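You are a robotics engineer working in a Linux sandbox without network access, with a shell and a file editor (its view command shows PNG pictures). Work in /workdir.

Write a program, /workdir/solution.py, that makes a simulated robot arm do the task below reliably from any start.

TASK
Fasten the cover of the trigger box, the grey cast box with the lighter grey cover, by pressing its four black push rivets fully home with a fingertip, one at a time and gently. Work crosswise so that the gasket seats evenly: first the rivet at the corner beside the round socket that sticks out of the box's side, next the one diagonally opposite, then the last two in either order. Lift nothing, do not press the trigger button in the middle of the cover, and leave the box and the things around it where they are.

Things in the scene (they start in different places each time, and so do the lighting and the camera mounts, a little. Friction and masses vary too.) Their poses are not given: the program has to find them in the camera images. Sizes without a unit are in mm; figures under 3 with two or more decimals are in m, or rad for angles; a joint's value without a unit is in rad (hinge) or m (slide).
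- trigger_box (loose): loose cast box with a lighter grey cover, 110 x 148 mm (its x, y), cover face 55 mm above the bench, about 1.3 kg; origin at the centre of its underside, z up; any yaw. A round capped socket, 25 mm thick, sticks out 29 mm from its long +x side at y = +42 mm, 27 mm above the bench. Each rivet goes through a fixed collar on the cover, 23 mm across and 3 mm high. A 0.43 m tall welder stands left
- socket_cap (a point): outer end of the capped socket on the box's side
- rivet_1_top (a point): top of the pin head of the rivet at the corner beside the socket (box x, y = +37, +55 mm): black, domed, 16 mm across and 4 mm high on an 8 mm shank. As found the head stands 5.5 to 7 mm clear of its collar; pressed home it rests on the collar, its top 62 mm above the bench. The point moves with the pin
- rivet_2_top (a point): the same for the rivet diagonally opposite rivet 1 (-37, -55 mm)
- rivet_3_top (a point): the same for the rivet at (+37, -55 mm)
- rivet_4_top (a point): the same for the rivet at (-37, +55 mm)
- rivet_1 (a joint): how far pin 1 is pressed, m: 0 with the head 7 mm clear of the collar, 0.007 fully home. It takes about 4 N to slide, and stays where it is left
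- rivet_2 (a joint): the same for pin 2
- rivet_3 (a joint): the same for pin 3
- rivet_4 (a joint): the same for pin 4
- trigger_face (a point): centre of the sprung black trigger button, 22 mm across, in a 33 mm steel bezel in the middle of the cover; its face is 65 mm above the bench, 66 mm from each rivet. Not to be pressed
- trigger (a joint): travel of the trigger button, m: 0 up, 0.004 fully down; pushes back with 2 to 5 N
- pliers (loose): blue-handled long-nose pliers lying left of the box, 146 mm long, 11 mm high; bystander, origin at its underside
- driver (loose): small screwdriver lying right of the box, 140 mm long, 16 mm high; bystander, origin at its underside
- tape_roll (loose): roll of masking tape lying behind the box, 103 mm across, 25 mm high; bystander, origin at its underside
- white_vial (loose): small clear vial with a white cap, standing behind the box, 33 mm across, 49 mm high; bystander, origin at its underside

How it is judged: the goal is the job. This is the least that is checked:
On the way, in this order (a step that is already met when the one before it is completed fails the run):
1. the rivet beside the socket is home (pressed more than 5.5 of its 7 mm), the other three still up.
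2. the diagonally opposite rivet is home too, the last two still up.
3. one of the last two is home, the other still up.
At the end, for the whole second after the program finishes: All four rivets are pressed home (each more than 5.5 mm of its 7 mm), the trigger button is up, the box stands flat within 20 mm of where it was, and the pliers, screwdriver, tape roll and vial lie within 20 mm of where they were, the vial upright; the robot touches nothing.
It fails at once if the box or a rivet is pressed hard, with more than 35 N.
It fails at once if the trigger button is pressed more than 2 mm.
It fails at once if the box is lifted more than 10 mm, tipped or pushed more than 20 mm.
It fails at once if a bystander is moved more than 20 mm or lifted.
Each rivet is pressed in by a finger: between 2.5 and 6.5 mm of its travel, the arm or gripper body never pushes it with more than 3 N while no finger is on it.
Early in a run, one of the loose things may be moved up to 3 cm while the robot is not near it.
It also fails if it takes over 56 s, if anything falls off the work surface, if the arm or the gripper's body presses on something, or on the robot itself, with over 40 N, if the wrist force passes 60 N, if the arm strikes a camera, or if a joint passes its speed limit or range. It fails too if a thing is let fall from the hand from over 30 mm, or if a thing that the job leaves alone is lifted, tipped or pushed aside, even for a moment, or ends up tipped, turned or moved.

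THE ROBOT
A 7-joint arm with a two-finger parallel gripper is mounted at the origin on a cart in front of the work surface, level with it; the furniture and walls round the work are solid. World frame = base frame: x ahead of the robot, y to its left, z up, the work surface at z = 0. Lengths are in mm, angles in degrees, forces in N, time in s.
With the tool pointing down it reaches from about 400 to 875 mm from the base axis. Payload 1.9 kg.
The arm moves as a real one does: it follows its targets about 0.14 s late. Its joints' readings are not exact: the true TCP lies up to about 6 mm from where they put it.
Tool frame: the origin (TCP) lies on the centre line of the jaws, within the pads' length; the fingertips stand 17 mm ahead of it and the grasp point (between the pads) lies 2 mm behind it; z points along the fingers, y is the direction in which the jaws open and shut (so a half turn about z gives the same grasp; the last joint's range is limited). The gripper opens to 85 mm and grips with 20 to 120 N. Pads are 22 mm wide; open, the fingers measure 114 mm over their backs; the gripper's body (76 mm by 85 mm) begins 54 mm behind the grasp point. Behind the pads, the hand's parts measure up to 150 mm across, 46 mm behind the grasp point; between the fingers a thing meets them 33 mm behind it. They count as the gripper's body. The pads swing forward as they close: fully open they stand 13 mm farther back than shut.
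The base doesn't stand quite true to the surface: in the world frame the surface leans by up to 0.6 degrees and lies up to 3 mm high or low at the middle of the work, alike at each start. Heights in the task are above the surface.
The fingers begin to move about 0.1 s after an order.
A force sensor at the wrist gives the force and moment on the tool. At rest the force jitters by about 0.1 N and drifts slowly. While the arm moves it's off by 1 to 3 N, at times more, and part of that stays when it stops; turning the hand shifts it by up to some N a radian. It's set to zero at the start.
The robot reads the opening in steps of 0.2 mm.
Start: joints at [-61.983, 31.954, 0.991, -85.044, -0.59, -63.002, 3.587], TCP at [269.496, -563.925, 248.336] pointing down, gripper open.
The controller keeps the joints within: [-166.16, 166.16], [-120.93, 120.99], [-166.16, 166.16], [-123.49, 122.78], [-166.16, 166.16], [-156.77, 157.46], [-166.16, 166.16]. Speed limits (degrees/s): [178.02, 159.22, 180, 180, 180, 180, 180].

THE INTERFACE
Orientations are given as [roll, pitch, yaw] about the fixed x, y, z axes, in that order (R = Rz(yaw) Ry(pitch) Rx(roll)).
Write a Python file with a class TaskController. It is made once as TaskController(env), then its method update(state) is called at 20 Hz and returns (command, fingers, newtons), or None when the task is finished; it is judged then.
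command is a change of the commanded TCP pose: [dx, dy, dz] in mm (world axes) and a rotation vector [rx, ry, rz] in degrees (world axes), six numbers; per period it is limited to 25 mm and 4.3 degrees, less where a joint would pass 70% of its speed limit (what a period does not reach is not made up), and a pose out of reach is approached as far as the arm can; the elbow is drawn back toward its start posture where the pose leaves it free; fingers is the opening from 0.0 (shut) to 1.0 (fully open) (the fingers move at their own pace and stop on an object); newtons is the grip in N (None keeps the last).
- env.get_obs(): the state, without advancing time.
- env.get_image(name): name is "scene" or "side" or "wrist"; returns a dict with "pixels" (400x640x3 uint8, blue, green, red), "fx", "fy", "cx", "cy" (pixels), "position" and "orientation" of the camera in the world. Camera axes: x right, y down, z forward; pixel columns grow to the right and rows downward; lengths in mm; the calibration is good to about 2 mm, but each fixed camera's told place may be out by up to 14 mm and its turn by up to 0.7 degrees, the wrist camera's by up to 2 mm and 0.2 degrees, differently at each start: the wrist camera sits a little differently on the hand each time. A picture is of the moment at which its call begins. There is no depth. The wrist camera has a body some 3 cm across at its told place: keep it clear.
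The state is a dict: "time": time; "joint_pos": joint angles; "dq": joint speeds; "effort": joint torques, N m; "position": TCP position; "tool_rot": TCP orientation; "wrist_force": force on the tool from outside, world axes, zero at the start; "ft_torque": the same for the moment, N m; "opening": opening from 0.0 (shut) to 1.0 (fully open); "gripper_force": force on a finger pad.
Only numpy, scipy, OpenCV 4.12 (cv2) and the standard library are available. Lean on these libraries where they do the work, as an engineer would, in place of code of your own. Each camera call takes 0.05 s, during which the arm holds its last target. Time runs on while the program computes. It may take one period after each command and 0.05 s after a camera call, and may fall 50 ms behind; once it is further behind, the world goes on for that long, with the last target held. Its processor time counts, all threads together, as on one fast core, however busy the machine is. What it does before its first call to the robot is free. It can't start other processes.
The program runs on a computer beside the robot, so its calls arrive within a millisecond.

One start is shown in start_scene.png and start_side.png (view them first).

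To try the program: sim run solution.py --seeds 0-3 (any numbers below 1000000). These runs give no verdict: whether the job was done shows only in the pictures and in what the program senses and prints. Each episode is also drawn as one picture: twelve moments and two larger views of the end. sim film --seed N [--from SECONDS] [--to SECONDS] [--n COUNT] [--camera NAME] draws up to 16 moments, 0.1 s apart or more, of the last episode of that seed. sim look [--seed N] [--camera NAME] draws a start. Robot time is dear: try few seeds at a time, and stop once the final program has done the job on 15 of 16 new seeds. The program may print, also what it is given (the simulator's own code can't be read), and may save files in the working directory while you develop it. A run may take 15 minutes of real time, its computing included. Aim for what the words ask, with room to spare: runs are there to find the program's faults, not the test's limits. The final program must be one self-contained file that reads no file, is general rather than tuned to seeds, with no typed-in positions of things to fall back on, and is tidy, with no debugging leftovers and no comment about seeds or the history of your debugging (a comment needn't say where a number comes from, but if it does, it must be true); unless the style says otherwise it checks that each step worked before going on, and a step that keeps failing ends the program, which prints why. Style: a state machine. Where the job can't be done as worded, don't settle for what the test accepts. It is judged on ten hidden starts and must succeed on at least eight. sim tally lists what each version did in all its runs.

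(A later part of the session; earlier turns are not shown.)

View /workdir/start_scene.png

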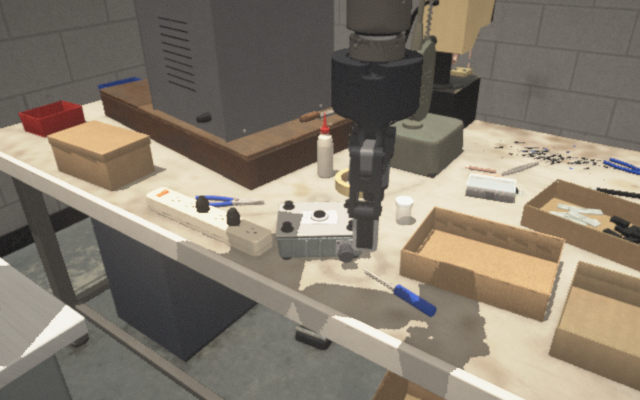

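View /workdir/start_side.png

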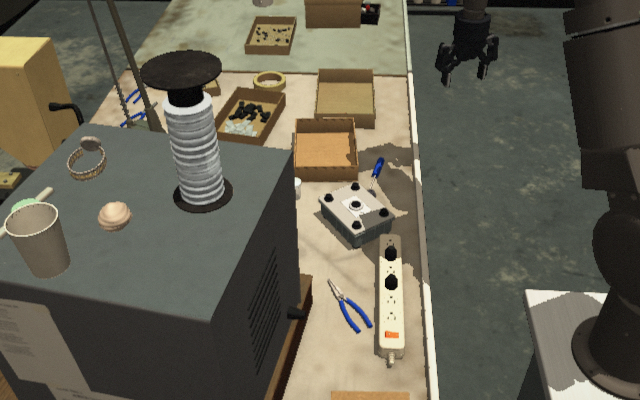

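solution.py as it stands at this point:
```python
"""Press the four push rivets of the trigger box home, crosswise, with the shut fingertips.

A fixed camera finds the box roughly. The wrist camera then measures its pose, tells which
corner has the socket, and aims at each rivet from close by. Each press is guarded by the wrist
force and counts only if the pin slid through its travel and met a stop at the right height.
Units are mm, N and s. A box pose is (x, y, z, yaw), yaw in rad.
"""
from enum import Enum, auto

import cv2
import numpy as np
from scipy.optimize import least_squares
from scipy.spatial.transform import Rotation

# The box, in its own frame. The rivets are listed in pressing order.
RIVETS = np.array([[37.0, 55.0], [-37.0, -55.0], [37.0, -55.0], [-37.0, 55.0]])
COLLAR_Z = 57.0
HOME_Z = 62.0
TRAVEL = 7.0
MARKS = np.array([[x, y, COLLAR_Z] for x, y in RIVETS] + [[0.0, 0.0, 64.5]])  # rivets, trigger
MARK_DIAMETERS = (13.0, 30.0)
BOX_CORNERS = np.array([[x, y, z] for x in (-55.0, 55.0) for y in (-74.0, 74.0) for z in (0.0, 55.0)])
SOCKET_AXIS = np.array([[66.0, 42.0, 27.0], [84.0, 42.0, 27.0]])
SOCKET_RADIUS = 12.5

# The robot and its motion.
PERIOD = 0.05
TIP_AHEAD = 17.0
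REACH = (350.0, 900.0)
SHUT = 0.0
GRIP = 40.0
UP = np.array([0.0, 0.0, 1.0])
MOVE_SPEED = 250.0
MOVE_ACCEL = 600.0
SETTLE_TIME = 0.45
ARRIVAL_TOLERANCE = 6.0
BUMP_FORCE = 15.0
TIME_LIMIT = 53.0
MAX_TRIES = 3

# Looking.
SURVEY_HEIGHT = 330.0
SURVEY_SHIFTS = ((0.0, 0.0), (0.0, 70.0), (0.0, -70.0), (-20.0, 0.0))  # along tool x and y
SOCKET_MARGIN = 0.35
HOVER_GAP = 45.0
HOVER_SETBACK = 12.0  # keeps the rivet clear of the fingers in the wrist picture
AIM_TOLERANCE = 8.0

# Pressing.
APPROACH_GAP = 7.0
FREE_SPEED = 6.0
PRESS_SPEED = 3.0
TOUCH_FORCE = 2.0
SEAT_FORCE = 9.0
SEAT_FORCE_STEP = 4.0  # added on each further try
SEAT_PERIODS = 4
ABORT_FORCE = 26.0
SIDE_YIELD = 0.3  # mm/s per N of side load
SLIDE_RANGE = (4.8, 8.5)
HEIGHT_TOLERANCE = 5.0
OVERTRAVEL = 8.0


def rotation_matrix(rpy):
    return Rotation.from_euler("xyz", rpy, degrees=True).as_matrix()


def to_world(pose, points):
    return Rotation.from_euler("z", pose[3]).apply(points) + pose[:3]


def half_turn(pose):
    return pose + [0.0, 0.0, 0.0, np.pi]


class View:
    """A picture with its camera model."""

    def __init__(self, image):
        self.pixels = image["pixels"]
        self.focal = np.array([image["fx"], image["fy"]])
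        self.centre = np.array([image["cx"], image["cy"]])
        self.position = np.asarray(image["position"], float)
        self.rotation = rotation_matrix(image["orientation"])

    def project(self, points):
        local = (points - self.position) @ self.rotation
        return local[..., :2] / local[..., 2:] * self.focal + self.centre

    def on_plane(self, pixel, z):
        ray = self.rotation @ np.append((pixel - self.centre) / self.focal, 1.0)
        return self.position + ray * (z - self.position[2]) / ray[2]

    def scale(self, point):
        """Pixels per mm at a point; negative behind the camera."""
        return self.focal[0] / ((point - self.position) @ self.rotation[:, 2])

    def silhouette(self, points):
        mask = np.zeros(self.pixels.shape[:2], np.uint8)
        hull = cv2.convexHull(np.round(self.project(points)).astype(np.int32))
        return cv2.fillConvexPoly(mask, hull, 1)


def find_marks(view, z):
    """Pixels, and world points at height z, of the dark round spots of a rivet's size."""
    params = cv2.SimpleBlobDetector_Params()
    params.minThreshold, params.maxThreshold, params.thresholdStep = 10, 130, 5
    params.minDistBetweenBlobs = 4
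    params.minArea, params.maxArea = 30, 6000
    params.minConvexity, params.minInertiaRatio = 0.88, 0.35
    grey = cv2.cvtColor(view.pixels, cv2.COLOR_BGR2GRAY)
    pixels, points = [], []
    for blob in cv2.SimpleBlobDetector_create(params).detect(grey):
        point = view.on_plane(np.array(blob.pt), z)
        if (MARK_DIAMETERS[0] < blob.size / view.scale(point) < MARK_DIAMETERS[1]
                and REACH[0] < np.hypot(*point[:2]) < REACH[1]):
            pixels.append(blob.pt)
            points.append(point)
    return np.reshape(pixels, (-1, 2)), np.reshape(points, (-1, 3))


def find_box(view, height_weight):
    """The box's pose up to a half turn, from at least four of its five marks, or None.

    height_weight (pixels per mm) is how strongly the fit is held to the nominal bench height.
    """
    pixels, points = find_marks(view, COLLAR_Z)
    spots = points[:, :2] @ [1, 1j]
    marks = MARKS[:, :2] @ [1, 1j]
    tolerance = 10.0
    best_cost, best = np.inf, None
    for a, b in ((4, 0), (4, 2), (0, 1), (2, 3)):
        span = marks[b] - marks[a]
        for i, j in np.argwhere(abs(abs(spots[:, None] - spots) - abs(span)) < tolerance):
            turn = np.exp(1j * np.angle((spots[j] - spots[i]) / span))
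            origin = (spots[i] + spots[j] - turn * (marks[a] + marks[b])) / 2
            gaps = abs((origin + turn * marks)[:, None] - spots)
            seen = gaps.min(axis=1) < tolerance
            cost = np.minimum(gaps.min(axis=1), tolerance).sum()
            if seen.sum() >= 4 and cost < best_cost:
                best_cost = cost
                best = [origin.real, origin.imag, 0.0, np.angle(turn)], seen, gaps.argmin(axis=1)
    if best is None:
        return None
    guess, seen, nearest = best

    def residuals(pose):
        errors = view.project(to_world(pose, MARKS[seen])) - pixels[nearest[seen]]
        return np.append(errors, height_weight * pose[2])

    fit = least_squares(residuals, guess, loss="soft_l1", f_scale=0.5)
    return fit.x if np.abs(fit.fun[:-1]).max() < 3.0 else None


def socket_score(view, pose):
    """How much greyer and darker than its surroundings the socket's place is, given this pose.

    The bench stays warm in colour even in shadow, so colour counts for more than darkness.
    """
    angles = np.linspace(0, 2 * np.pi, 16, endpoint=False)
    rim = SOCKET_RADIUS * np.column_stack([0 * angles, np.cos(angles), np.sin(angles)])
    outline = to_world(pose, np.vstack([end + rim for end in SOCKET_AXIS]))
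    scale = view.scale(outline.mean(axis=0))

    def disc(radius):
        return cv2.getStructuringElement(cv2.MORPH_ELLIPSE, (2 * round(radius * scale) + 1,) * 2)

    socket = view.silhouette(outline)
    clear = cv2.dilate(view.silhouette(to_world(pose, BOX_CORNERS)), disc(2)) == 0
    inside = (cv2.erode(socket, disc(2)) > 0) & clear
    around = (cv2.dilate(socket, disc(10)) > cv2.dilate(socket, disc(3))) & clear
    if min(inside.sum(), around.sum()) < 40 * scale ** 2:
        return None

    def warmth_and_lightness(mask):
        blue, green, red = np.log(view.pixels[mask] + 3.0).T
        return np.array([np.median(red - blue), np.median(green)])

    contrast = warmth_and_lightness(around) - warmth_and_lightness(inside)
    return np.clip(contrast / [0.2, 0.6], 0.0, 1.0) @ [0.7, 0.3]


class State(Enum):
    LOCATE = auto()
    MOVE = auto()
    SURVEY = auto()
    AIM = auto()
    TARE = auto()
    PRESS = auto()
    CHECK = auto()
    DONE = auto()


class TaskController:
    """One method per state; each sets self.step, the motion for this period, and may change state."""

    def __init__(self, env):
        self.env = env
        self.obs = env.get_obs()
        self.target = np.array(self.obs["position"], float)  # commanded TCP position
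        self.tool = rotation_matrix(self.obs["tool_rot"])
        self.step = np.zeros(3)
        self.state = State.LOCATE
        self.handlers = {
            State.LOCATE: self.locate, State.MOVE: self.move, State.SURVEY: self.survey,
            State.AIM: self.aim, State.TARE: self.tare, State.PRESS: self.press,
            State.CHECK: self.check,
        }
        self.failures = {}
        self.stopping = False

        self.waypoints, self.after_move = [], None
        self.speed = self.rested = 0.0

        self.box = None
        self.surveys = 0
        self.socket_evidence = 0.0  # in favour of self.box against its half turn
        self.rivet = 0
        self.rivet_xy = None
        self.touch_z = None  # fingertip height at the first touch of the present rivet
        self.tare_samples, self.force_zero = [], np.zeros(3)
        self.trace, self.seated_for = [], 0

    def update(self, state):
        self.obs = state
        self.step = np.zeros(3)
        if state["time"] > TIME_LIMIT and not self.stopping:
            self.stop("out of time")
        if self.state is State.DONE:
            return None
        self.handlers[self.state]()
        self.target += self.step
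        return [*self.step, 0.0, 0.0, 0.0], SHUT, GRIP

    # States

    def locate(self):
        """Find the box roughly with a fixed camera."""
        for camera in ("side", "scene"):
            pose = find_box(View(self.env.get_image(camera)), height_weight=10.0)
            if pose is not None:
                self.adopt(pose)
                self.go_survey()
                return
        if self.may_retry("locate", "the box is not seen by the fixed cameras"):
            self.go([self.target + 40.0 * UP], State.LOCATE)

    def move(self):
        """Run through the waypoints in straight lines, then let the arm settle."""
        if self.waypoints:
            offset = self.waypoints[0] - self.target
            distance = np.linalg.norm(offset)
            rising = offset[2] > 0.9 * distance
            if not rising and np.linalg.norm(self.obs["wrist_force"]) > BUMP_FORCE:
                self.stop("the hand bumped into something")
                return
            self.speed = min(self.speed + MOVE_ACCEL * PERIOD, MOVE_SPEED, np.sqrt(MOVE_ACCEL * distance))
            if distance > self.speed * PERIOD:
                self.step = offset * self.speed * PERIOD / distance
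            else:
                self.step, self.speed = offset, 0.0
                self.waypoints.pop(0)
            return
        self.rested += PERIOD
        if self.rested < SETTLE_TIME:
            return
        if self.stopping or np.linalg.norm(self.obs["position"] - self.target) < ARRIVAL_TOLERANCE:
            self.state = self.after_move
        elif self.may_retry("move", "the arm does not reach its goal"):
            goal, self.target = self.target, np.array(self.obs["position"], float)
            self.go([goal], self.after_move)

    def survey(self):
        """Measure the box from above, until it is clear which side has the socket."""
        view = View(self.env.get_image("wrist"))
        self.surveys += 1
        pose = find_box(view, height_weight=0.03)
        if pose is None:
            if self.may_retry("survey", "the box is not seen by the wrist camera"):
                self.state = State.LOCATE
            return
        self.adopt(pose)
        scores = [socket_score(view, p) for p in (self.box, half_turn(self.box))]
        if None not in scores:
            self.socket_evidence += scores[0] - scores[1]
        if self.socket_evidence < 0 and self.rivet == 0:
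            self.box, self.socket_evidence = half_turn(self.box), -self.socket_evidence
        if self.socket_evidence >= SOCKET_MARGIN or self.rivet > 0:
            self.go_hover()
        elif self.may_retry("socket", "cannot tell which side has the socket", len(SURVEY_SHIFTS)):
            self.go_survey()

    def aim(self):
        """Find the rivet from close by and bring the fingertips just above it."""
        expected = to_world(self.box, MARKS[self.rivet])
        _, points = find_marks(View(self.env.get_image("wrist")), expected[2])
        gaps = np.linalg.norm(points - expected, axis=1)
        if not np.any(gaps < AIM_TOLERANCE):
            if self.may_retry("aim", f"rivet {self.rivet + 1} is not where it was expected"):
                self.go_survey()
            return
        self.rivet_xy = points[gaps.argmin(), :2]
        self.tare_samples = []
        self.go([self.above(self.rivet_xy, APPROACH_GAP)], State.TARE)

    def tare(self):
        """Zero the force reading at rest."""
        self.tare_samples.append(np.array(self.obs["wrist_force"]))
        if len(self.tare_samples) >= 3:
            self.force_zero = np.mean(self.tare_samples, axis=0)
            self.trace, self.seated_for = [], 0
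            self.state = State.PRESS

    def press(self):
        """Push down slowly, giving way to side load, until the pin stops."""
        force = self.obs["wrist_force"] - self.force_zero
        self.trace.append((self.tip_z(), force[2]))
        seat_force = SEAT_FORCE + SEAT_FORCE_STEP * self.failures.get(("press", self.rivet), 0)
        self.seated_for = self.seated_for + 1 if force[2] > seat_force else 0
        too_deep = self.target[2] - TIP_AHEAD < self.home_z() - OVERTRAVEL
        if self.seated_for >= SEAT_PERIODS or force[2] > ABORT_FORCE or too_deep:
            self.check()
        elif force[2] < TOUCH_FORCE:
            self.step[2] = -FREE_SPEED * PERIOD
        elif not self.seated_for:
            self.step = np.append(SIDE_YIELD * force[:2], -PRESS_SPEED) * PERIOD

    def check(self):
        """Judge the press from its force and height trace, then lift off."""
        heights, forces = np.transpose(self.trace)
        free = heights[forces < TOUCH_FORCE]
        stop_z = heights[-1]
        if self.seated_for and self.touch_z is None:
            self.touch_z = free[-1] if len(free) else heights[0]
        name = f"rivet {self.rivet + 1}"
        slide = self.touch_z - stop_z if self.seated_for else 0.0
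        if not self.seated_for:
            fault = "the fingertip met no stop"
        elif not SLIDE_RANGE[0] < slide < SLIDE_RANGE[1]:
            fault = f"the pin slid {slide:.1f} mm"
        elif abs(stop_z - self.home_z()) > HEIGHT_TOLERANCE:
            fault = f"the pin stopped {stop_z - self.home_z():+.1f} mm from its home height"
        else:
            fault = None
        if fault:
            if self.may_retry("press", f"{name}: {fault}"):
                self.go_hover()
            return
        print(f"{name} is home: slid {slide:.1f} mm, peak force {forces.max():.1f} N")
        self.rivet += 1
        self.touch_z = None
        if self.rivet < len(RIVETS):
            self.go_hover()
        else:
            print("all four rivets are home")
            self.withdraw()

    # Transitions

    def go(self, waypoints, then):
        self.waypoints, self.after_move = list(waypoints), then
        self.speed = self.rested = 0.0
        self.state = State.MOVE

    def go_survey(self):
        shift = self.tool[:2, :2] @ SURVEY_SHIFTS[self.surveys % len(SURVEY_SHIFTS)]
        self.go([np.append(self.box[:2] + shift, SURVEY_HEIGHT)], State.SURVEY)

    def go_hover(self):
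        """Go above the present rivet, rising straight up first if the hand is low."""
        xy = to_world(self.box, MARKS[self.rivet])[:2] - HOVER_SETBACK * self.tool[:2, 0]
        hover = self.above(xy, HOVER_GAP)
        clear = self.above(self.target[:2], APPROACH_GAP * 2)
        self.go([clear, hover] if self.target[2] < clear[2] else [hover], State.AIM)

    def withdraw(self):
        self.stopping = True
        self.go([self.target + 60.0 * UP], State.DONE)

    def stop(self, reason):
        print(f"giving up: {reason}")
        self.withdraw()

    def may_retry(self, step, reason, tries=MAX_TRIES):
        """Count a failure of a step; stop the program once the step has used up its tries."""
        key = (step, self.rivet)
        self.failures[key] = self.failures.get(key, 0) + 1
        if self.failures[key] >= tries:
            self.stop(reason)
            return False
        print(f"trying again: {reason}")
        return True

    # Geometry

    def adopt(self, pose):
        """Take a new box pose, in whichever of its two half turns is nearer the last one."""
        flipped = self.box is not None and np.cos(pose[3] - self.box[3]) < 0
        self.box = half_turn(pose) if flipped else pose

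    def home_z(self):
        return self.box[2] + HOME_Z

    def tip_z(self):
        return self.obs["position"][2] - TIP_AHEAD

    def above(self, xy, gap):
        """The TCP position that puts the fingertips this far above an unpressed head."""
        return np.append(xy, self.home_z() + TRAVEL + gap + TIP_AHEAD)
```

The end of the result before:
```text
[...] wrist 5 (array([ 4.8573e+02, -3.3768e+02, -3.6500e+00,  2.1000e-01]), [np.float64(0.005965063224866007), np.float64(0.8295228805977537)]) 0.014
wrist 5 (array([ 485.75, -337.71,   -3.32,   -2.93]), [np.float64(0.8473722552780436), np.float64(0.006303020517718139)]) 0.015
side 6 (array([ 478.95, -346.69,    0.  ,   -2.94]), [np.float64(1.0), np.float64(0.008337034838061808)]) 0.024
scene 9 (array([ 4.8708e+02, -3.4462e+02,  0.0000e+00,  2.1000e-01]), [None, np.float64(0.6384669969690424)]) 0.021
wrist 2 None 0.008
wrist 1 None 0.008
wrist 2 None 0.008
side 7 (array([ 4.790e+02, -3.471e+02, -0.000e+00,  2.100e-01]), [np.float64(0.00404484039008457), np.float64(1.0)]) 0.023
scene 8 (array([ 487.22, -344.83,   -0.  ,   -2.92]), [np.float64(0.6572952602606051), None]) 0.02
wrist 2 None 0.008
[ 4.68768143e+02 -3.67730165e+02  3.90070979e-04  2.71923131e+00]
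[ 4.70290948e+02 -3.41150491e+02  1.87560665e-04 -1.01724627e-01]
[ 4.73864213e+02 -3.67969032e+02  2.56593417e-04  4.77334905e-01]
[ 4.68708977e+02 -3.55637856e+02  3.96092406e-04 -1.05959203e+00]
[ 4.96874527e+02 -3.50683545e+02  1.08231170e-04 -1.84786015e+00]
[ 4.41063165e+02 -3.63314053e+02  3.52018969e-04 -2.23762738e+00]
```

```bash
cd /workdir; cat solution.py tail.txt > dbg.py; sim run dbg.py --seeds 0,2,3,6
```

```text
seed 0: ran (31.6 s)
  peaks (forces smoothed over 0.04 s; joint_speed as a share of its limit): {'wrist_N': 15.32, 'joint_speed': 0.19}
  printed:
      survey t=2.5 [ 501.94 -350.81   -4.36    4.49] ev 0.87
      aim t=4.5 [-0.4 -0.2] dz 1.4 xy [ 0.1 -0.2] F [ 1.9 -1.2 11.9] rivet 1 is home: slid 6.7 mm, peak force 11.9 N
      aim t=11.0 [-0.7 -0.6] dz 1.2 xy [-0.  -0.2] F [ 2.8 -0.7 13.2] rivet 2 is home: slid 6.4 mm, peak force 13.2 N
      aim t=17.4 [-0.3 -0.7] dz 1.2 xy [ 0.6 -0.8] F [ 1.6  5.4 12.1] rivet 3 is home: slid 7.0 mm, peak force 12.1 N
      aim t=24.1 [-1.6 -0.4] dz 1.4 xy [ 0.7 -0.6] F [-1.6  2.5 14.6] rivet 4 is home: slid 7.5 mm, peak force 14.6 N
    all four rivets are home
seed 2: ran (31.7 s)
  peaks (forces smoothed over 0.04 s; joint_speed as a share of its limit): {'wrist_N': 12.33, 'joint_speed': 0.16}
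  printed:
      survey t=2.5 [ 487.23 -337.79   -4.54    5.71] ev 0.95
      aim t=4.5 [0.  0.2] dz 1.6 xy [-0. -0.] F [ 1.9  0.9 11.9] rivet 1 is home: slid 6.4 mm, peak force 11.9 N
      aim t=11.1 [ 0.  -0.9] dz 1.4 xy [ 0.2 -0.2] F [ 1.2  0.8 12.6] rivet 2 is home: slid 6.4 mm, peak force 12.6 N
      aim t=17.4 [-1.1  0.4] dz 1.5 xy [ 0.5 -0.7] F [-0.7  1.1  9.2] rivet 3 is home: slid 7.0 mm, peak force 9.2 N
      aim t=24.2 [-1.7  0.7] dz 1.5 xy [ 0.1 -0.2] F [ 0.8 -0.7 12.7] rivet 4 is home: slid 7.4 mm, peak force 12.7 N
    all four rivets are home
seed 3: ran (32.7 s)
  peaks (forces smoothed over 0.04 s; joint_speed as a share of its limit): {'wrist_N': 13.13, 'joint_speed': 0.18}
  printed:
      survey t=2.4 [ 509.32 -346.14   -3.27    2.8 ] ev 0.96
      aim t=4.3 [-0.3 -1.2] dz 0.1 xy [-0.1 -0.3] F [ 0.8  0.8 13. ] rivet 1 is home: slid 7.4 mm, peak force 13.0 N
      aim t=11.4 [-1.  -1.2] dz 0.3 xy [ 0.4 -0.5] F [-0.8  1.4 12. ] rivet 2 is home: slid 6.5 mm, peak force 12.0 N
      aim t=18.1 [-0.8 -0.5] dz 0.2 xy [ 0.2 -0.4] F [-0.1  0.7 13.2] rivet 3 is home: slid 7.3 mm, peak force 13.2 N
      aim t=25.1 [-1.8 -0.4] dz 0.2 xy [ 0.3 -0.4] F [-0.7  1.5 11.8] rivet 4 is home: slid 6.2 mm, peak force 11.8 N
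    all four rivets are home
seed 6: ran (32.65 s)
  peaks (forces smoothed over 0.04 s; joint_speed as a share of its limit): {'wrist_N': 13.39, 'joint_speed': 0.16}
  printed:
      survey t=2.4 [ 484.27 -334.79   -2.64    5.9 ] ev 0.82
      aim t=4.4 [-0.4 -0.3] dz -0.3 xy [ 0.2 -0.3] F [ 2.8 -0.5 11.7] rivet 1 is home: slid 6.0 mm, peak force 11.7 N
      aim t=11.2 [ 0.1 -1. ] dz -0.6 xy [ 0.5 -0.5] F [ 1.3  0.2 12.6] rivet 2 is home: slid 6.5 mm, peak force 12.6 N
      aim t=17.8 [-1.4 -0.4] dz -0.5 xy [ 0.2 -0.4] F [-1.1  1.8 12.5] rivet 3 is home: slid 6.6 mm, peak force 12.5 N
      aim t=25.0 [-0.6  0.1] dz -0.5 xy [ 0.3 -0.3] F [ 2.  -0.1 13.5] rivet 4 is home: slid 7.0 mm, peak force 13.5 N
    all four rivets are home
seed 0 drawn, picture: /workdir/pics/film_8_0.png
seed 2 drawn, picture: /workdir/pics/film_8_2.png
seed 3 drawn, picture: /workdir/pics/film_8_3.png
seed 6 drawn, picture: /workdir/pics/film_8_6.png
4 run
```

```bash
cd /workdir; cat > rev.py <<'E'
from solution import *
import pickle,glob,sys
fs=sorted(glob.glob('data/r_*'))[-int(sys.argv[1]):]
rows=[]
for f in fs:
    ims,log,boxes=pickle.load(open(f,'rb'))
    sv=[im for n,s,t,im in ims if s=='SURVEY'][-1]; v=View(sv); p=v.pixels.copy(); b=boxes[-1]
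    for i,q in enumerate(v.project(to_world(b,MARKS[:4]))): cv2.putText(p,str(i+1),(int(q[0])-5,int(q[1])+5),0,0.5,(0,255,255),1)
    c=v.project(to_world(b,MARKS[4])).astype(int)
    def crop(p,c,h,n=320):
        return cv2.resize(cv2.getRectSubPix(p,(2*h,2*h),(float(c[0]),float(c[1]))),(n,n),interpolation=cv2.INTER_CUBIC)
    row=[crop(p,c,125)]
    for im,h in ((ims[0][3],48),(ims[-2][3],48),(ims[-1][3],58)):
        w=View(im); row.append(crop(w.pixels,w.project(to_world(b,[0,0,45])),h))
    rows.append(np.hstack(row))
cv2.imwrite('rev.png',np.vstack(rows))
E
python3 rev.py 4
```

View /workdir/rev.png

View /workdir/pics/film_8_0.png

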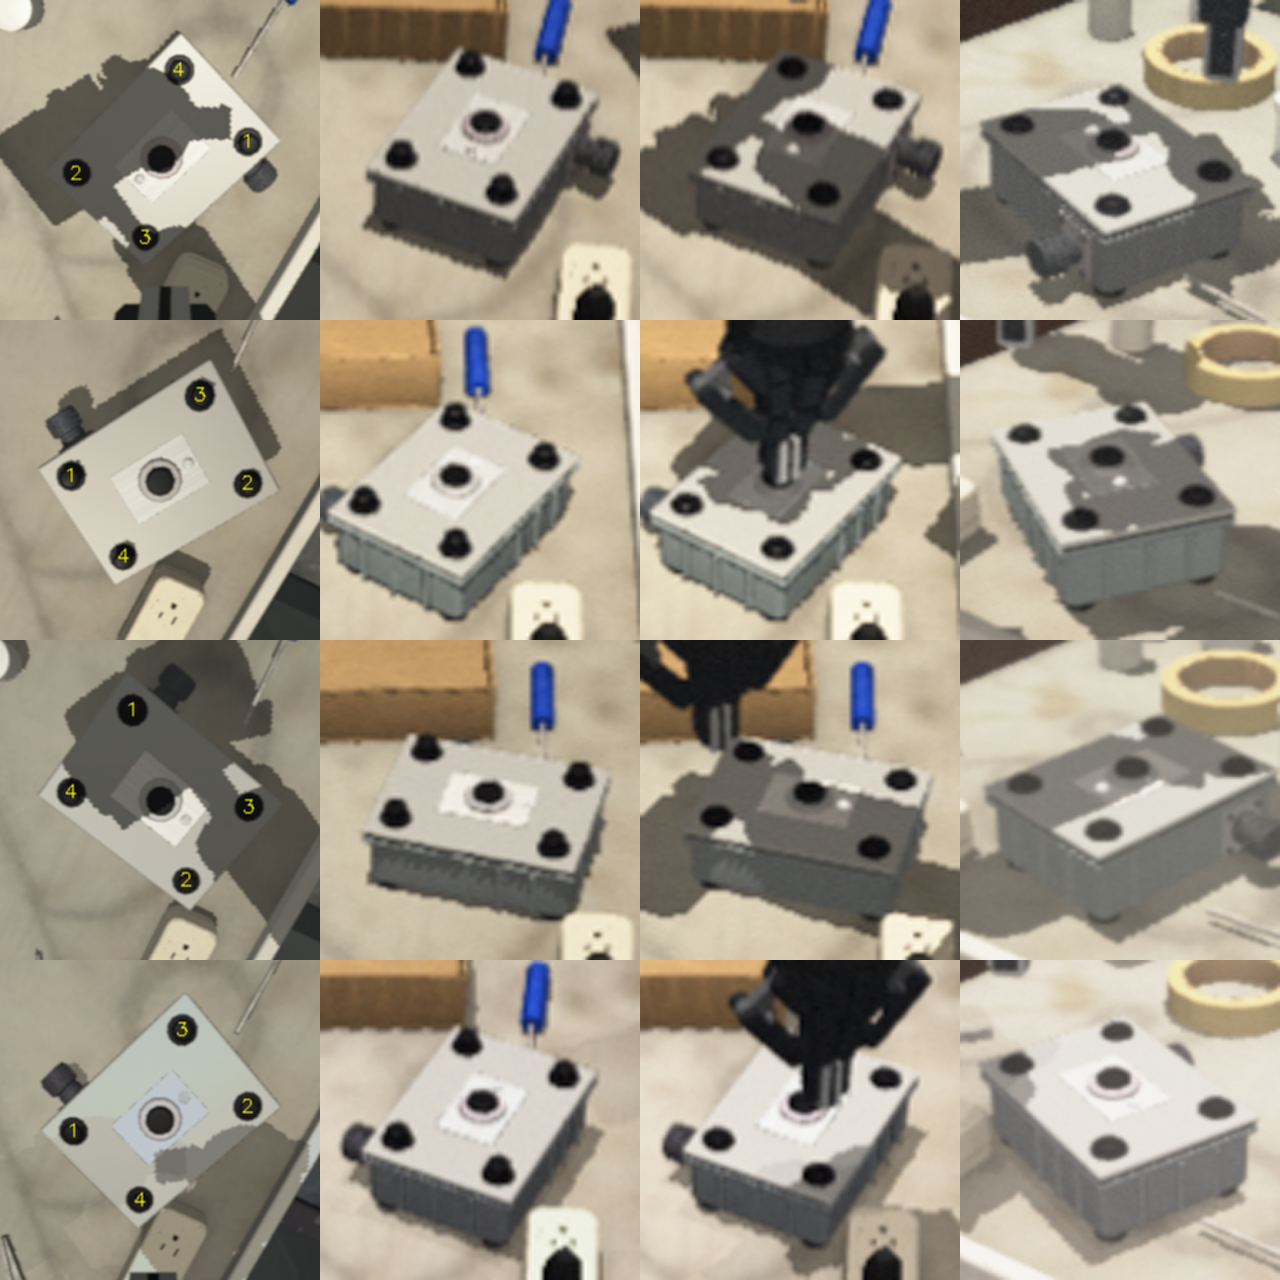

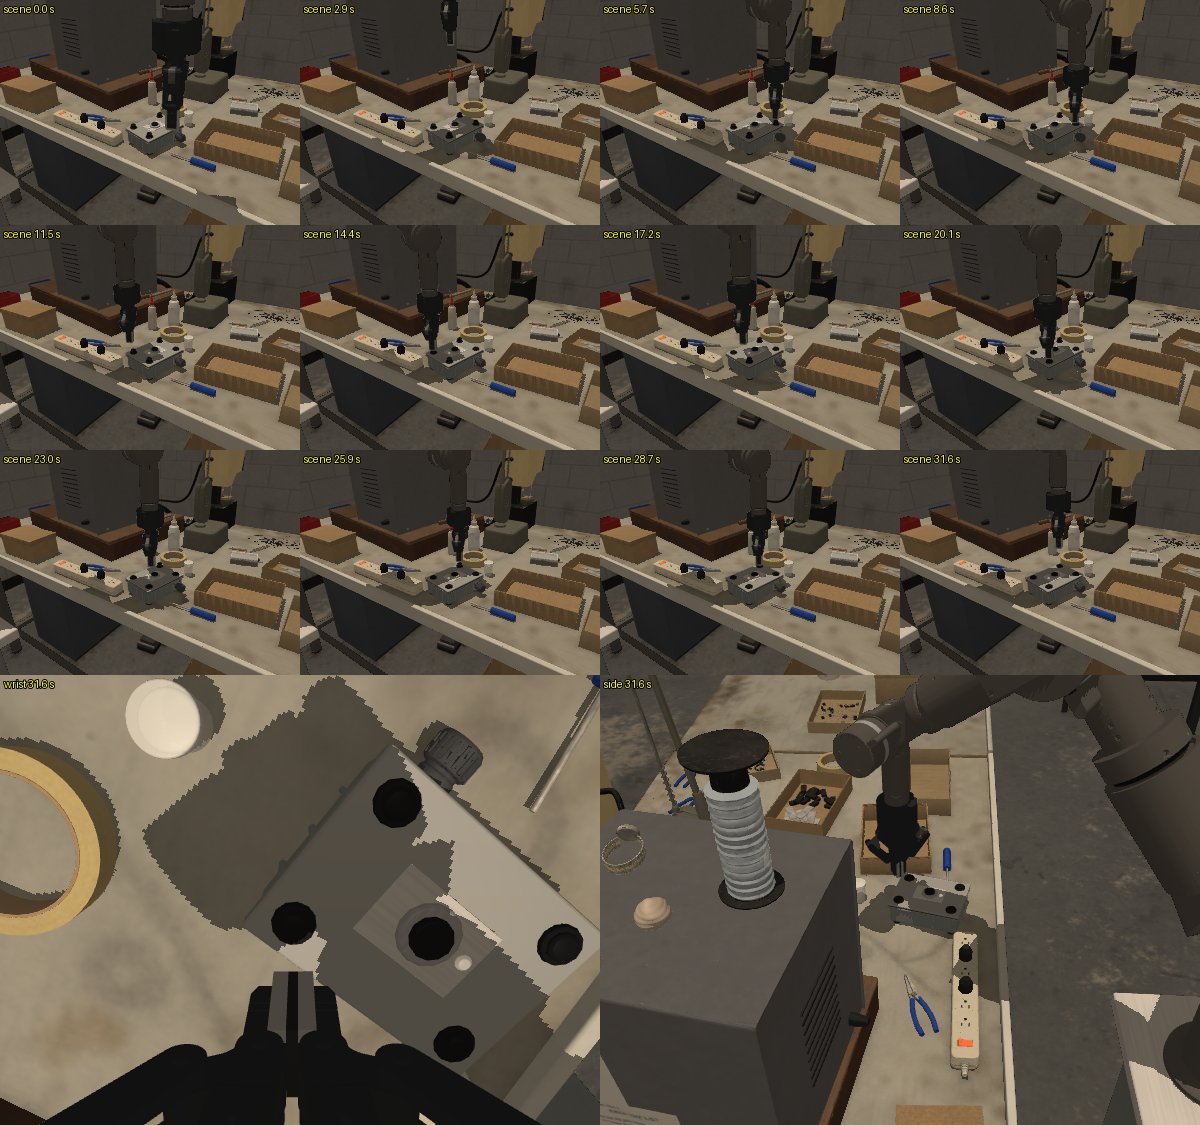

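```bash
cd /workdir; python3 - <<'E'
s=open('solution.py').read()
def rep(a,b):
    global s
    assert s.count(a)==1,a
    s=s.replace(a,b)
rep("10, 130, 5","10, 160, 5")
rep("SLIDE_RANGE = (4.8, 8.5)","SLIDE_RANGE = (5.2, 8.8)")
rep("            self.check()\n","            self.state = State.CHECK\n")
rep("""        free = heights[forces < TOUCH_FORCE]
        stop_z = heights[-1]
        if self.seated_for and self.touch_z is None:
            self.touch_z = free[-1] if len(free) else heights[0]
""","""        stop_z = heights[-1]
        if self.seated_for and self.touch_z is None:
            touching = median_filter(forces, size=5, mode="nearest") > TOUCH_FORCE
            self.touch_z = heights[max(touching.argmax() - 1, 0)]
""")
rep("from scipy.optimize","from scipy.ndimage import median_filter\nfrom scipy.optimize")
rep("""        if not self.seated_for:
            fault = "the fingertip met no stop"
""","""        if not self.seated_for:
            fault = "the fingertip met no stop"
""")
open('solution.py','w').write(s)
E
cat solution.py tail.txt > inj.py; cat >> inj.py <<'E'

_B2=TaskController
SOCKET_MARGIN=1.5
class TaskController(_B2):
    once=True
    def go_hover(s):
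        if s.once: s.once=False; s.box=s.box+[20,-18,0,0.1]
        super().go_hover()
    def press(s):
        global SEAT_FORCE
        SEAT_FORCE = 2.5 if (s.rivet==1 and not s.failures.get(('press',1))) else 9.0
        super().press()
E
sim run inj.py --seeds 7
```

```text
seed 7: ran (42.8 s)
  peaks (forces smoothed over 0.04 s; joint_speed as a share of its limit): {'wrist_N': 18.47, 'joint_speed': 0.17}
  printed:
    trying again: cannot tell which side has the socket
      survey t=2.4 [ 486.54 -345.83   -3.33    9.37] ev 0.86
      survey t=3.8 [ 506.5  -364.42   -2.8     3.19] ev 1.86
    trying again: rivet 1 is not where it was expected
      survey t=7.8 [ 486.6  -345.71   -2.87    3.09] ev 2.79
      aim t=9.9 [ 0.4 -1.3] dz -0.3 xy [ 0.5 -0.6] F [-2.  -2.9 12.2] rivet 1 is home: slid 6.7 mm, peak force 12.2 N
      aim t=16.9 [-0.2 -1.2] dz 5.9 xy [ 1.  -0.8] F [ 2.6 -1.   4. ] trying again: rivet 2: the pin slid 0.9 mm
      aim t=21.4 [-0.9 -0.9] dz -0.3 xy [ 0.6 -0.7] F [ 2.   2.2 18.2] rivet 2 is home: slid 7.2 mm, peak force 18.2 N
      aim t=28.1 [-1.8 -0.9] dz -0.2 xy [ 0.2 -0.4] F [ 1.4 -0.3 12.6] rivet 3 is home: slid 6.3 mm, peak force 12.8 N
      aim t=35.0 [-2.   0.2] dz -0.2 xy [ 0.2 -0.4] F [-1.2  1.6 12. ] rivet 4 is home: slid 6.6 mm, peak force 11.9 N
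    all four rivets are home
seed 7 drawn, picture: /workdir/pics/film_9_7.png
1 run
```

```bash
cd /workdir; sim run solution.py --seeds 100-107
```

```text
seed 100: ran (31.9 s)
  peaks (forces smoothed over 0.04 s; joint_speed as a share of its limit): {'wrist_N': 13.98, 'joint_speed': 0.18}
  printed:
    rivet 1 is home: slid 6.1 mm, peak force 12.3 N
    rivet 2 is home: slid 6.5 mm, peak force 13.4 N
    rivet 3 is home: slid 6.3 mm, peak force 13.7 N
    rivet 4 is home: slid 6.0 mm, peak force 11.3 N
    all four rivets are home
seed 101: ran (32.8 s)
  peaks (forces smoothed over 0.04 s; joint_speed as a share of its limit): {'wrist_N': 14.34, 'joint_speed': 0.19}
  printed:
    rivet 1 is home: slid 7.0 mm, peak force 13.5 N
    rivet 2 is home: slid 6.2 mm, peak force 12.0 N
    rivet 3 is home: slid 6.4 mm, peak force 11.5 N
    rivet 4 is home: slid 7.1 mm, peak force 13.8 N
    all four rivets are home
seed 102: ran (31.2 s)
  peaks (forces smoothed over 0.04 s; joint_speed as a share of its limit): {'wrist_N': 14.38, 'joint_speed': 0.19}
  printed:
    rivet 1 is home: slid 6.6 mm, peak force 13.9 N
    rivet 2 is home: slid 6.3 mm, peak force 12.1 N
    rivet 3 is home: slid 5.9 mm, peak force 12.0 N
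    rivet 4 is home: slid 7.2 mm, peak force 14.3 N
    all four rivets are home
seed 103: ran (31.65 s)
  peaks (forces smoothed over 0.04 s; joint_speed as a share of its limit): {'wrist_N': 14.22, 'joint_speed': 0.18}
  printed:
    rivet 1 is home: slid 6.3 mm, peak force 14.4 N
    rivet 2 is home: slid 7.7 mm, peak force 12.4 N
    rivet 3 is home: slid 7.0 mm, peak force 13.1 N
    rivet 4 is home: slid 6.5 mm, peak force 11.7 N
    all four rivets are home
seed 104: ran (32.35 s)
  peaks (forces smoothed over 0.04 s; joint_speed as a share of its limit): {'wrist_N': 13.68, 'joint_speed': 0.19}
  printed:
    rivet 1 is home: slid 6.6 mm, peak force 13.3 N
    rivet 2 is home: slid 6.6 mm, peak force 12.6 N
    rivet 3 is home: slid 6.2 mm, peak force 11.4 N
    rivet 4 is home: slid 6.8 mm, peak force 12.8 N
    all four rivets are home
seed 105: ran (31.95 s)
  peaks (forces smoothed over 0.04 s; joint_speed as a share of its limit): {'wrist_N': 13.1, 'joint_speed': 0.17}
  printed:
    rivet 1 is home: slid 6.5 mm, peak force 12.2 N
    rivet 2 is home: slid 7.2 mm, peak force 13.3 N
    rivet 3 is home: slid 6.0 mm, peak force 11.9 N
    rivet 4 is home: slid 7.4 mm, peak force 12.9 N
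    all four rivets are home
seed 106: ran (31.95 s)
  peaks (forces smoothed over 0.04 s; joint_speed as a share of its limit): {'wrist_N': 13.55, 'joint_speed': 0.18}
  printed:
    rivet 1 is home: slid 5.9 mm, peak force 12.3 N
    rivet 2 is home: slid 6.9 mm, peak force 13.3 N
    rivet 3 is home: slid 6.9 mm, peak force 13.2 N
    rivet 4 is home: slid 6.0 mm, peak force 11.9 N
    all four rivets are home
seed 107: ran (32.05 s)
  peaks (forces smoothed over 0.04 s; joint_speed as a share of its limit): {'wrist_N': 15.82, 'joint_speed': 0.19}
  printed:
    rivet 1 is home: slid 7.4 mm, peak force 12.8 N
    rivet 2 is home: slid 6.8 mm, peak force 12.6 N
    rivet 3 is home: slid 7.5 mm, peak force 15.2 N
    rivet 4 is home: slid 7.4 mm, peak force 13.6 N
    all four rivets are home
seed 100 drawn, picture: /workdir/pics/film_17_100.png
seed 101 drawn, picture: /workdir/pics/film_17_101.png
seed 102 drawn, picture: /workdir/pics/film_17_102.png
seed 103 drawn, picture: /workdir/pics/film_17_103.png
seed 104 drawn, picture: /workdir/pics/film_17_104.png
seed 105 drawn, picture: /workdir/pics/film_17_105.png
seed 106 drawn, picture: /workdir/pics/film_17_106.png
seed 107 drawn, picture: /workdir/pics/film_17_107.png
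8 run
```

```bash
cd /workdir; sim run solution.py --seeds 108-115 | grep -v drawn; cat > m.py <<'E'
import cv2,glob,numpy as np
for name,seeds in (('m0',range(100,108)),('m1',range(108,116))):
    t=[]
    for s in seeds:
        p=cv2.imread(glob.glob('pics/film_*_%d.png'%s)[0])
        w=cv2.resize(p[675:,:600],(440,330)); sd=cv2.resize(p[675+130:675+340,600+220:600+430],(330,330),interpolation=cv2.INTER_CUBIC)
        x=np.hstack([w,sd]); x=(255*(x/255.)**0.75).astype(np.uint8); cv2.putText(x,str(s),(5,320),0,0.7,(0,255,255),2); t.append(x)
    cv2.imwrite(name+'.png',np.vstack([np.hstack(t[i:i+2]) for i in range(0,8,2)]))
E
python3 m.py
```

View /workdir/m0.png

View /workdir/m1.png

```text
seed 108: ran (31.85 s)
  peaks (forces smoothed over 0.04 s; joint_speed as a share of its limit): {'wrist_N': 14.27, 'joint_speed': 0.16}
  printed:
    rivet 1 is home: slid 7.1 mm, peak force 13.5 N
    rivet 2 is home: slid 7.3 mm, peak force 12.4 N
    rivet 3 is home: slid 6.9 mm, peak force 12.5 N
    rivet 4 is home: slid 6.1 mm, peak force 14.0 N
    all four rivets are home
seed 109: ran (32.15 s)
  peaks (forces smoothed over 0.04 s; joint_speed as a share of its limit): {'wrist_N': 13.13, 'joint_speed': 0.16}
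  printed:
    rivet 1 is home: slid 7.1 mm, peak force 11.2 N
    rivet 2 is home: slid 6.5 mm, peak force 12.7 N
    rivet 3 is home: slid 6.7 mm, peak force 12.8 N
    rivet 4 is home: slid 7.2 mm, peak force 11.5 N
    all four rivets are home
seed 110: ran (32.35 s)
  peaks (forces smoothed over 0.04 s; joint_speed as a share of its limit): {'wrist_N': 13.97, 'joint_speed': 0.19}
  printed:
    rivet 1 is home: slid 7.1 mm, peak force 13.0 N
    rivet 2 is home: slid 6.0 mm, peak force 11.3 N
    rivet 3 is home: slid 7.5 mm, peak force 11.1 N
    rivet 4 is home: slid 6.5 mm, peak force 13.8 N
    all four rivets are home
seed 111: ran (32.05 s)
  peaks (forces smoothed over 0.04 s; joint_speed as a share of its limit): {'wrist_N': 12.84, 'joint_speed': 0.18}
  printed:
    rivet 1 is home: slid 6.2 mm, peak force 12.3 N
    rivet 2 is home: slid 7.2 mm, peak force 12.5 N
    rivet 3 is home: slid 6.2 mm, peak force 12.1 N
    rivet 4 is home: slid 7.2 mm, peak force 13.0 N
    all four rivets are home
seed 112: ran (32.7 s)
  peaks (forces smoothed over 0.04 s; joint_speed as a share of its limit): {'wrist_N': 14.56, 'joint_speed': 0.15}
  printed:
    rivet 1 is home: slid 6.8 mm, peak force 11.6 N
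    rivet 2 is home: slid 6.8 mm, peak force 12.7 N
    rivet 3 is home: slid 7.3 mm, peak force 11.5 N
    rivet 4 is home: slid 6.3 mm, peak force 14.3 N
    all four rivets are home
seed 113: ran (32.2 s)
  peaks (forces smoothed over 0.04 s; joint_speed as a share of its limit): {'wrist_N': 14.21, 'joint_speed': 0.2}
  printed:
    rivet 1 is home: slid 6.5 mm, peak force 13.4 N
    rivet 2 is home: slid 6.6 mm, peak force 11.5 N
    rivet 3 is home: slid 6.3 mm, peak force 11.9 N
    rivet 4 is home: slid 7.5 mm, peak force 12.6 N
    all four rivets are home
seed 114: ran (31.7 s)
  peaks (forces smoothed over 0.04 s; joint_speed as a share of its limit): {'wrist_N': 12.8, 'joint_speed': 0.2}
  printed:
    rivet 1 is home: slid 6.6 mm, peak force 12.5 N
    rivet 2 is home: slid 6.6 mm, peak force 11.4 N
    rivet 3 is home: slid 6.9 mm, peak force 12.7 N
    rivet 4 is home: slid 6.8 mm, peak force 11.9 N
    all four rivets are home
seed 115: ran (30.5 s)
  peaks (forces smoothed over 0.04 s; joint_speed as a share of its limit): {'wrist_N': 13.33, 'joint_speed': 0.19}
  printed:
    rivet 1 is home: slid 7.6 mm, peak force 11.7 N
    rivet 2 is home: slid 7.2 mm, peak force 12.3 N
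    rivet 3 is home: slid 6.5 mm, peak force 13.4 N
    rivet 4 is home: slid 6.8 mm, peak force 11.9 N
    all four rivets are home
8 run
```

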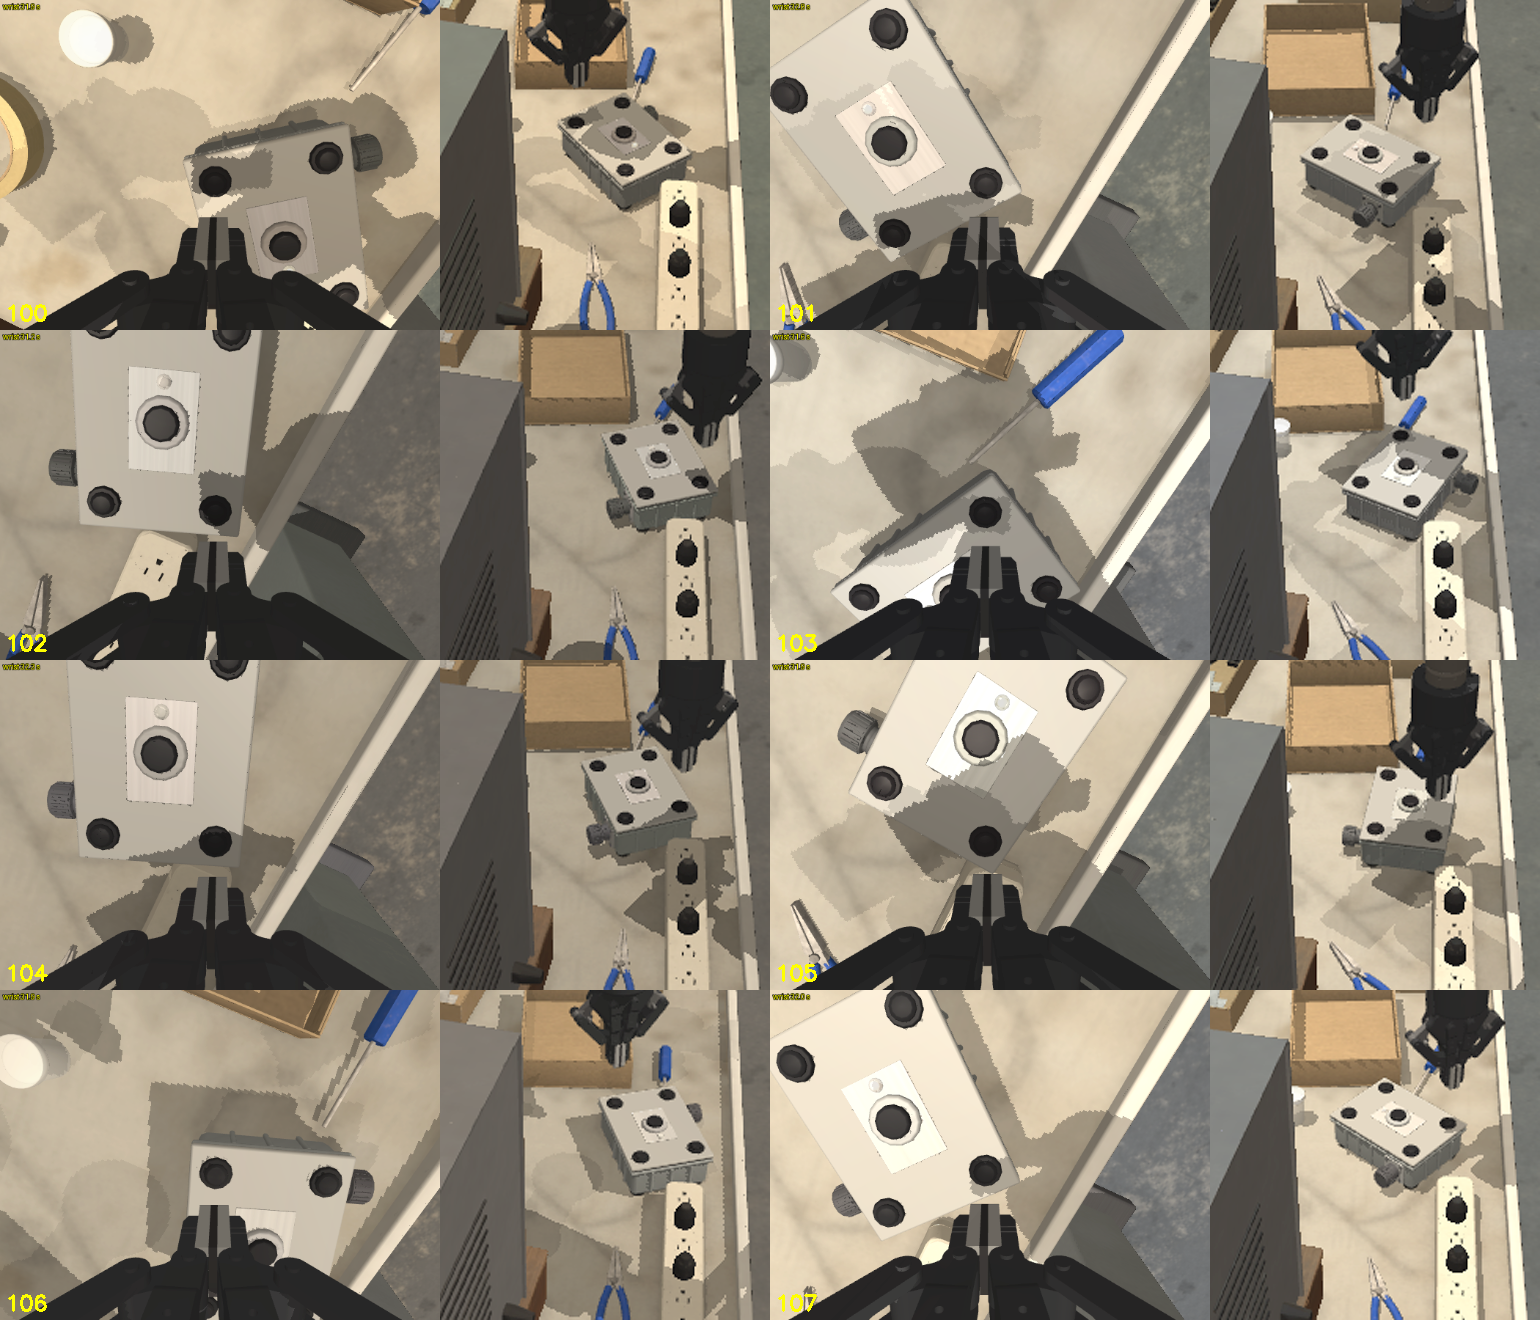

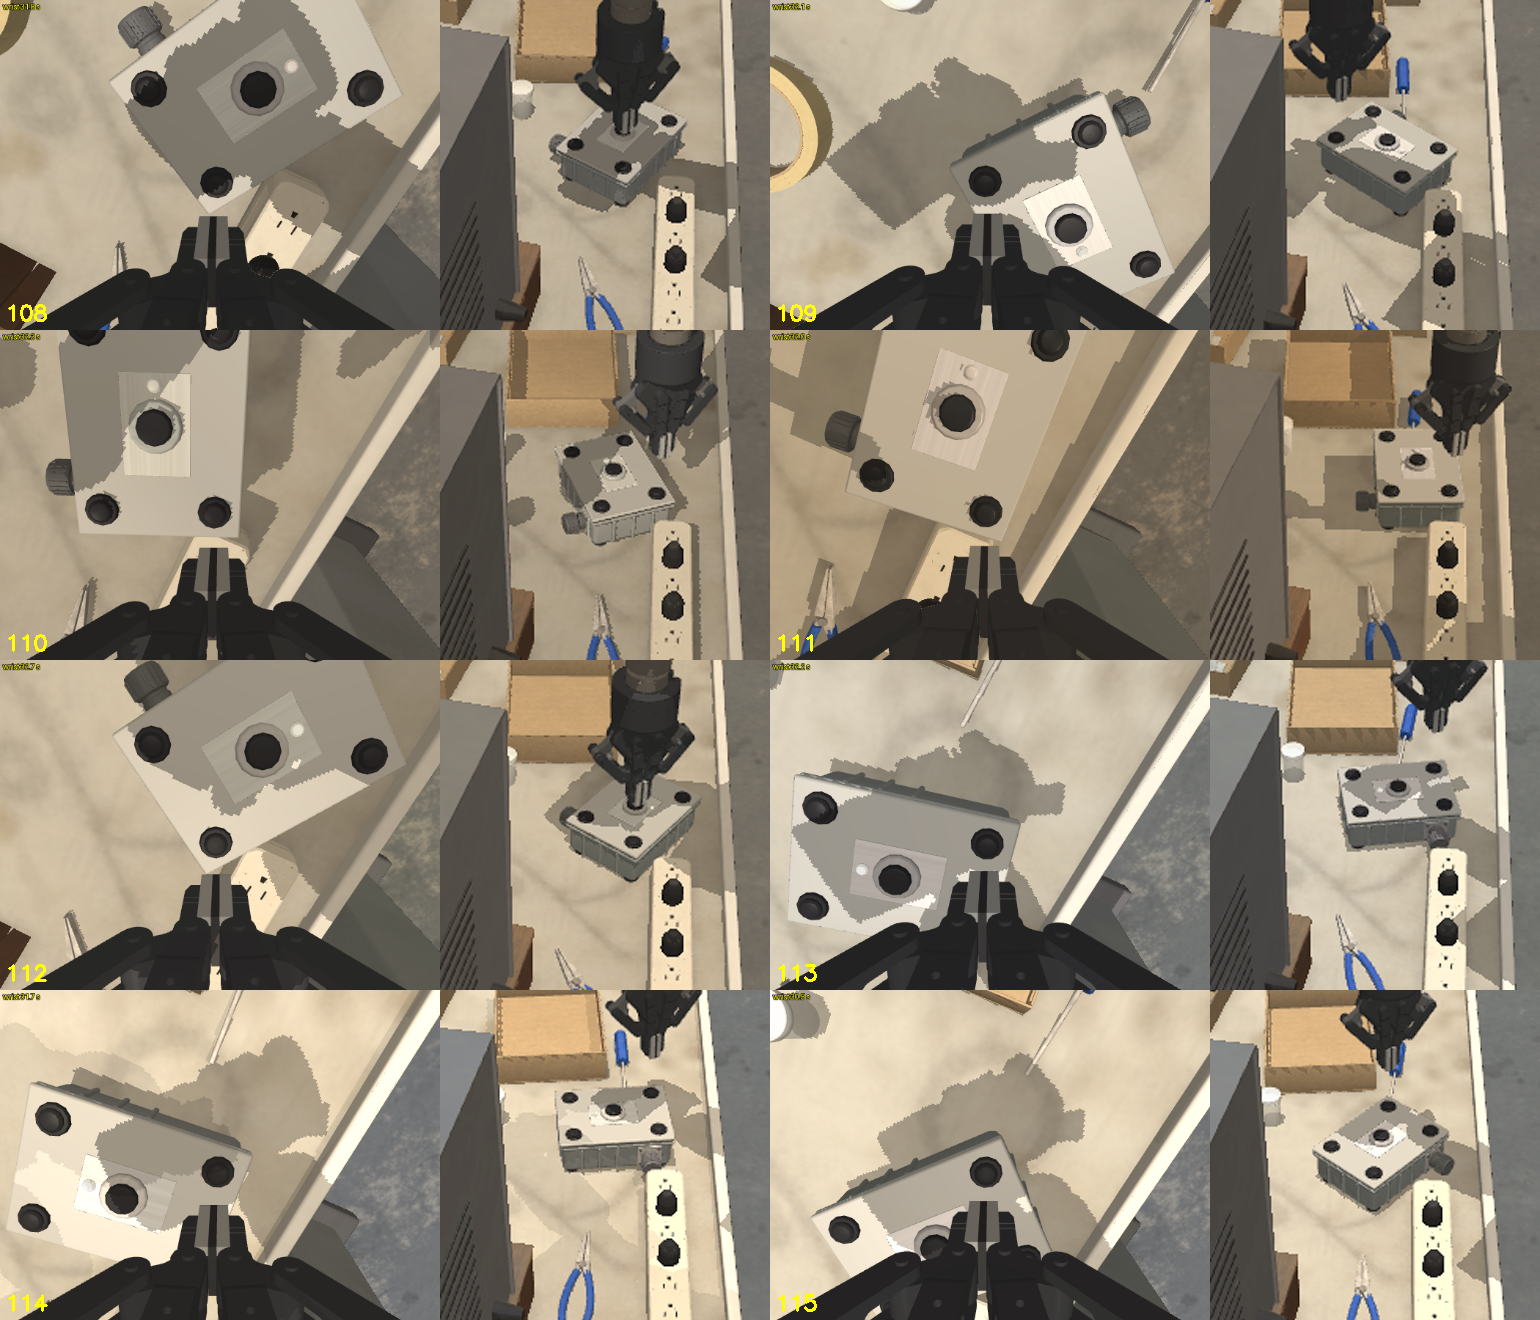

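```bash
cd /workdir; rm -rf data probe* dbg.py inj.py tail.txt vis.py g.py m.py rev.py show.py a.png b.png w?.png m?.png rev.png __pycache__; ls; sim tally; grep -n "seed\|open(\|pickle" solution.py
```

```text
pics
solution.py
start_scene.png
start_side.png
version 1, probe.py: 2 runs, on seeds 0-1; peak wrist force 0 N, highest fall 0 mm, largest shift of a thing to be left alone 0 mm
version 2, probe2.py: 2 runs, on seeds 0-1; peak wrist force 17 N, highest fall 0 mm, largest shift of a thing to be left alone 1 mm
version 3, dbg.py: 4 runs, on seeds 0,2-3,6; peak wrist force 15 N, highest fall 0 mm, largest shift of a thing to be left alone 2 mm
version 4, inj.py: 1 runs, on seeds 7; peak wrist force 18 N, highest fall 0 mm, largest shift of a thing to be left alone 3 mm
version 5, solution.py as it stands: 16 runs, on seeds 100-115; peak wrist force 16 N, highest fall 0 mm, largest shift of a thing to be left alone 3 mm
```

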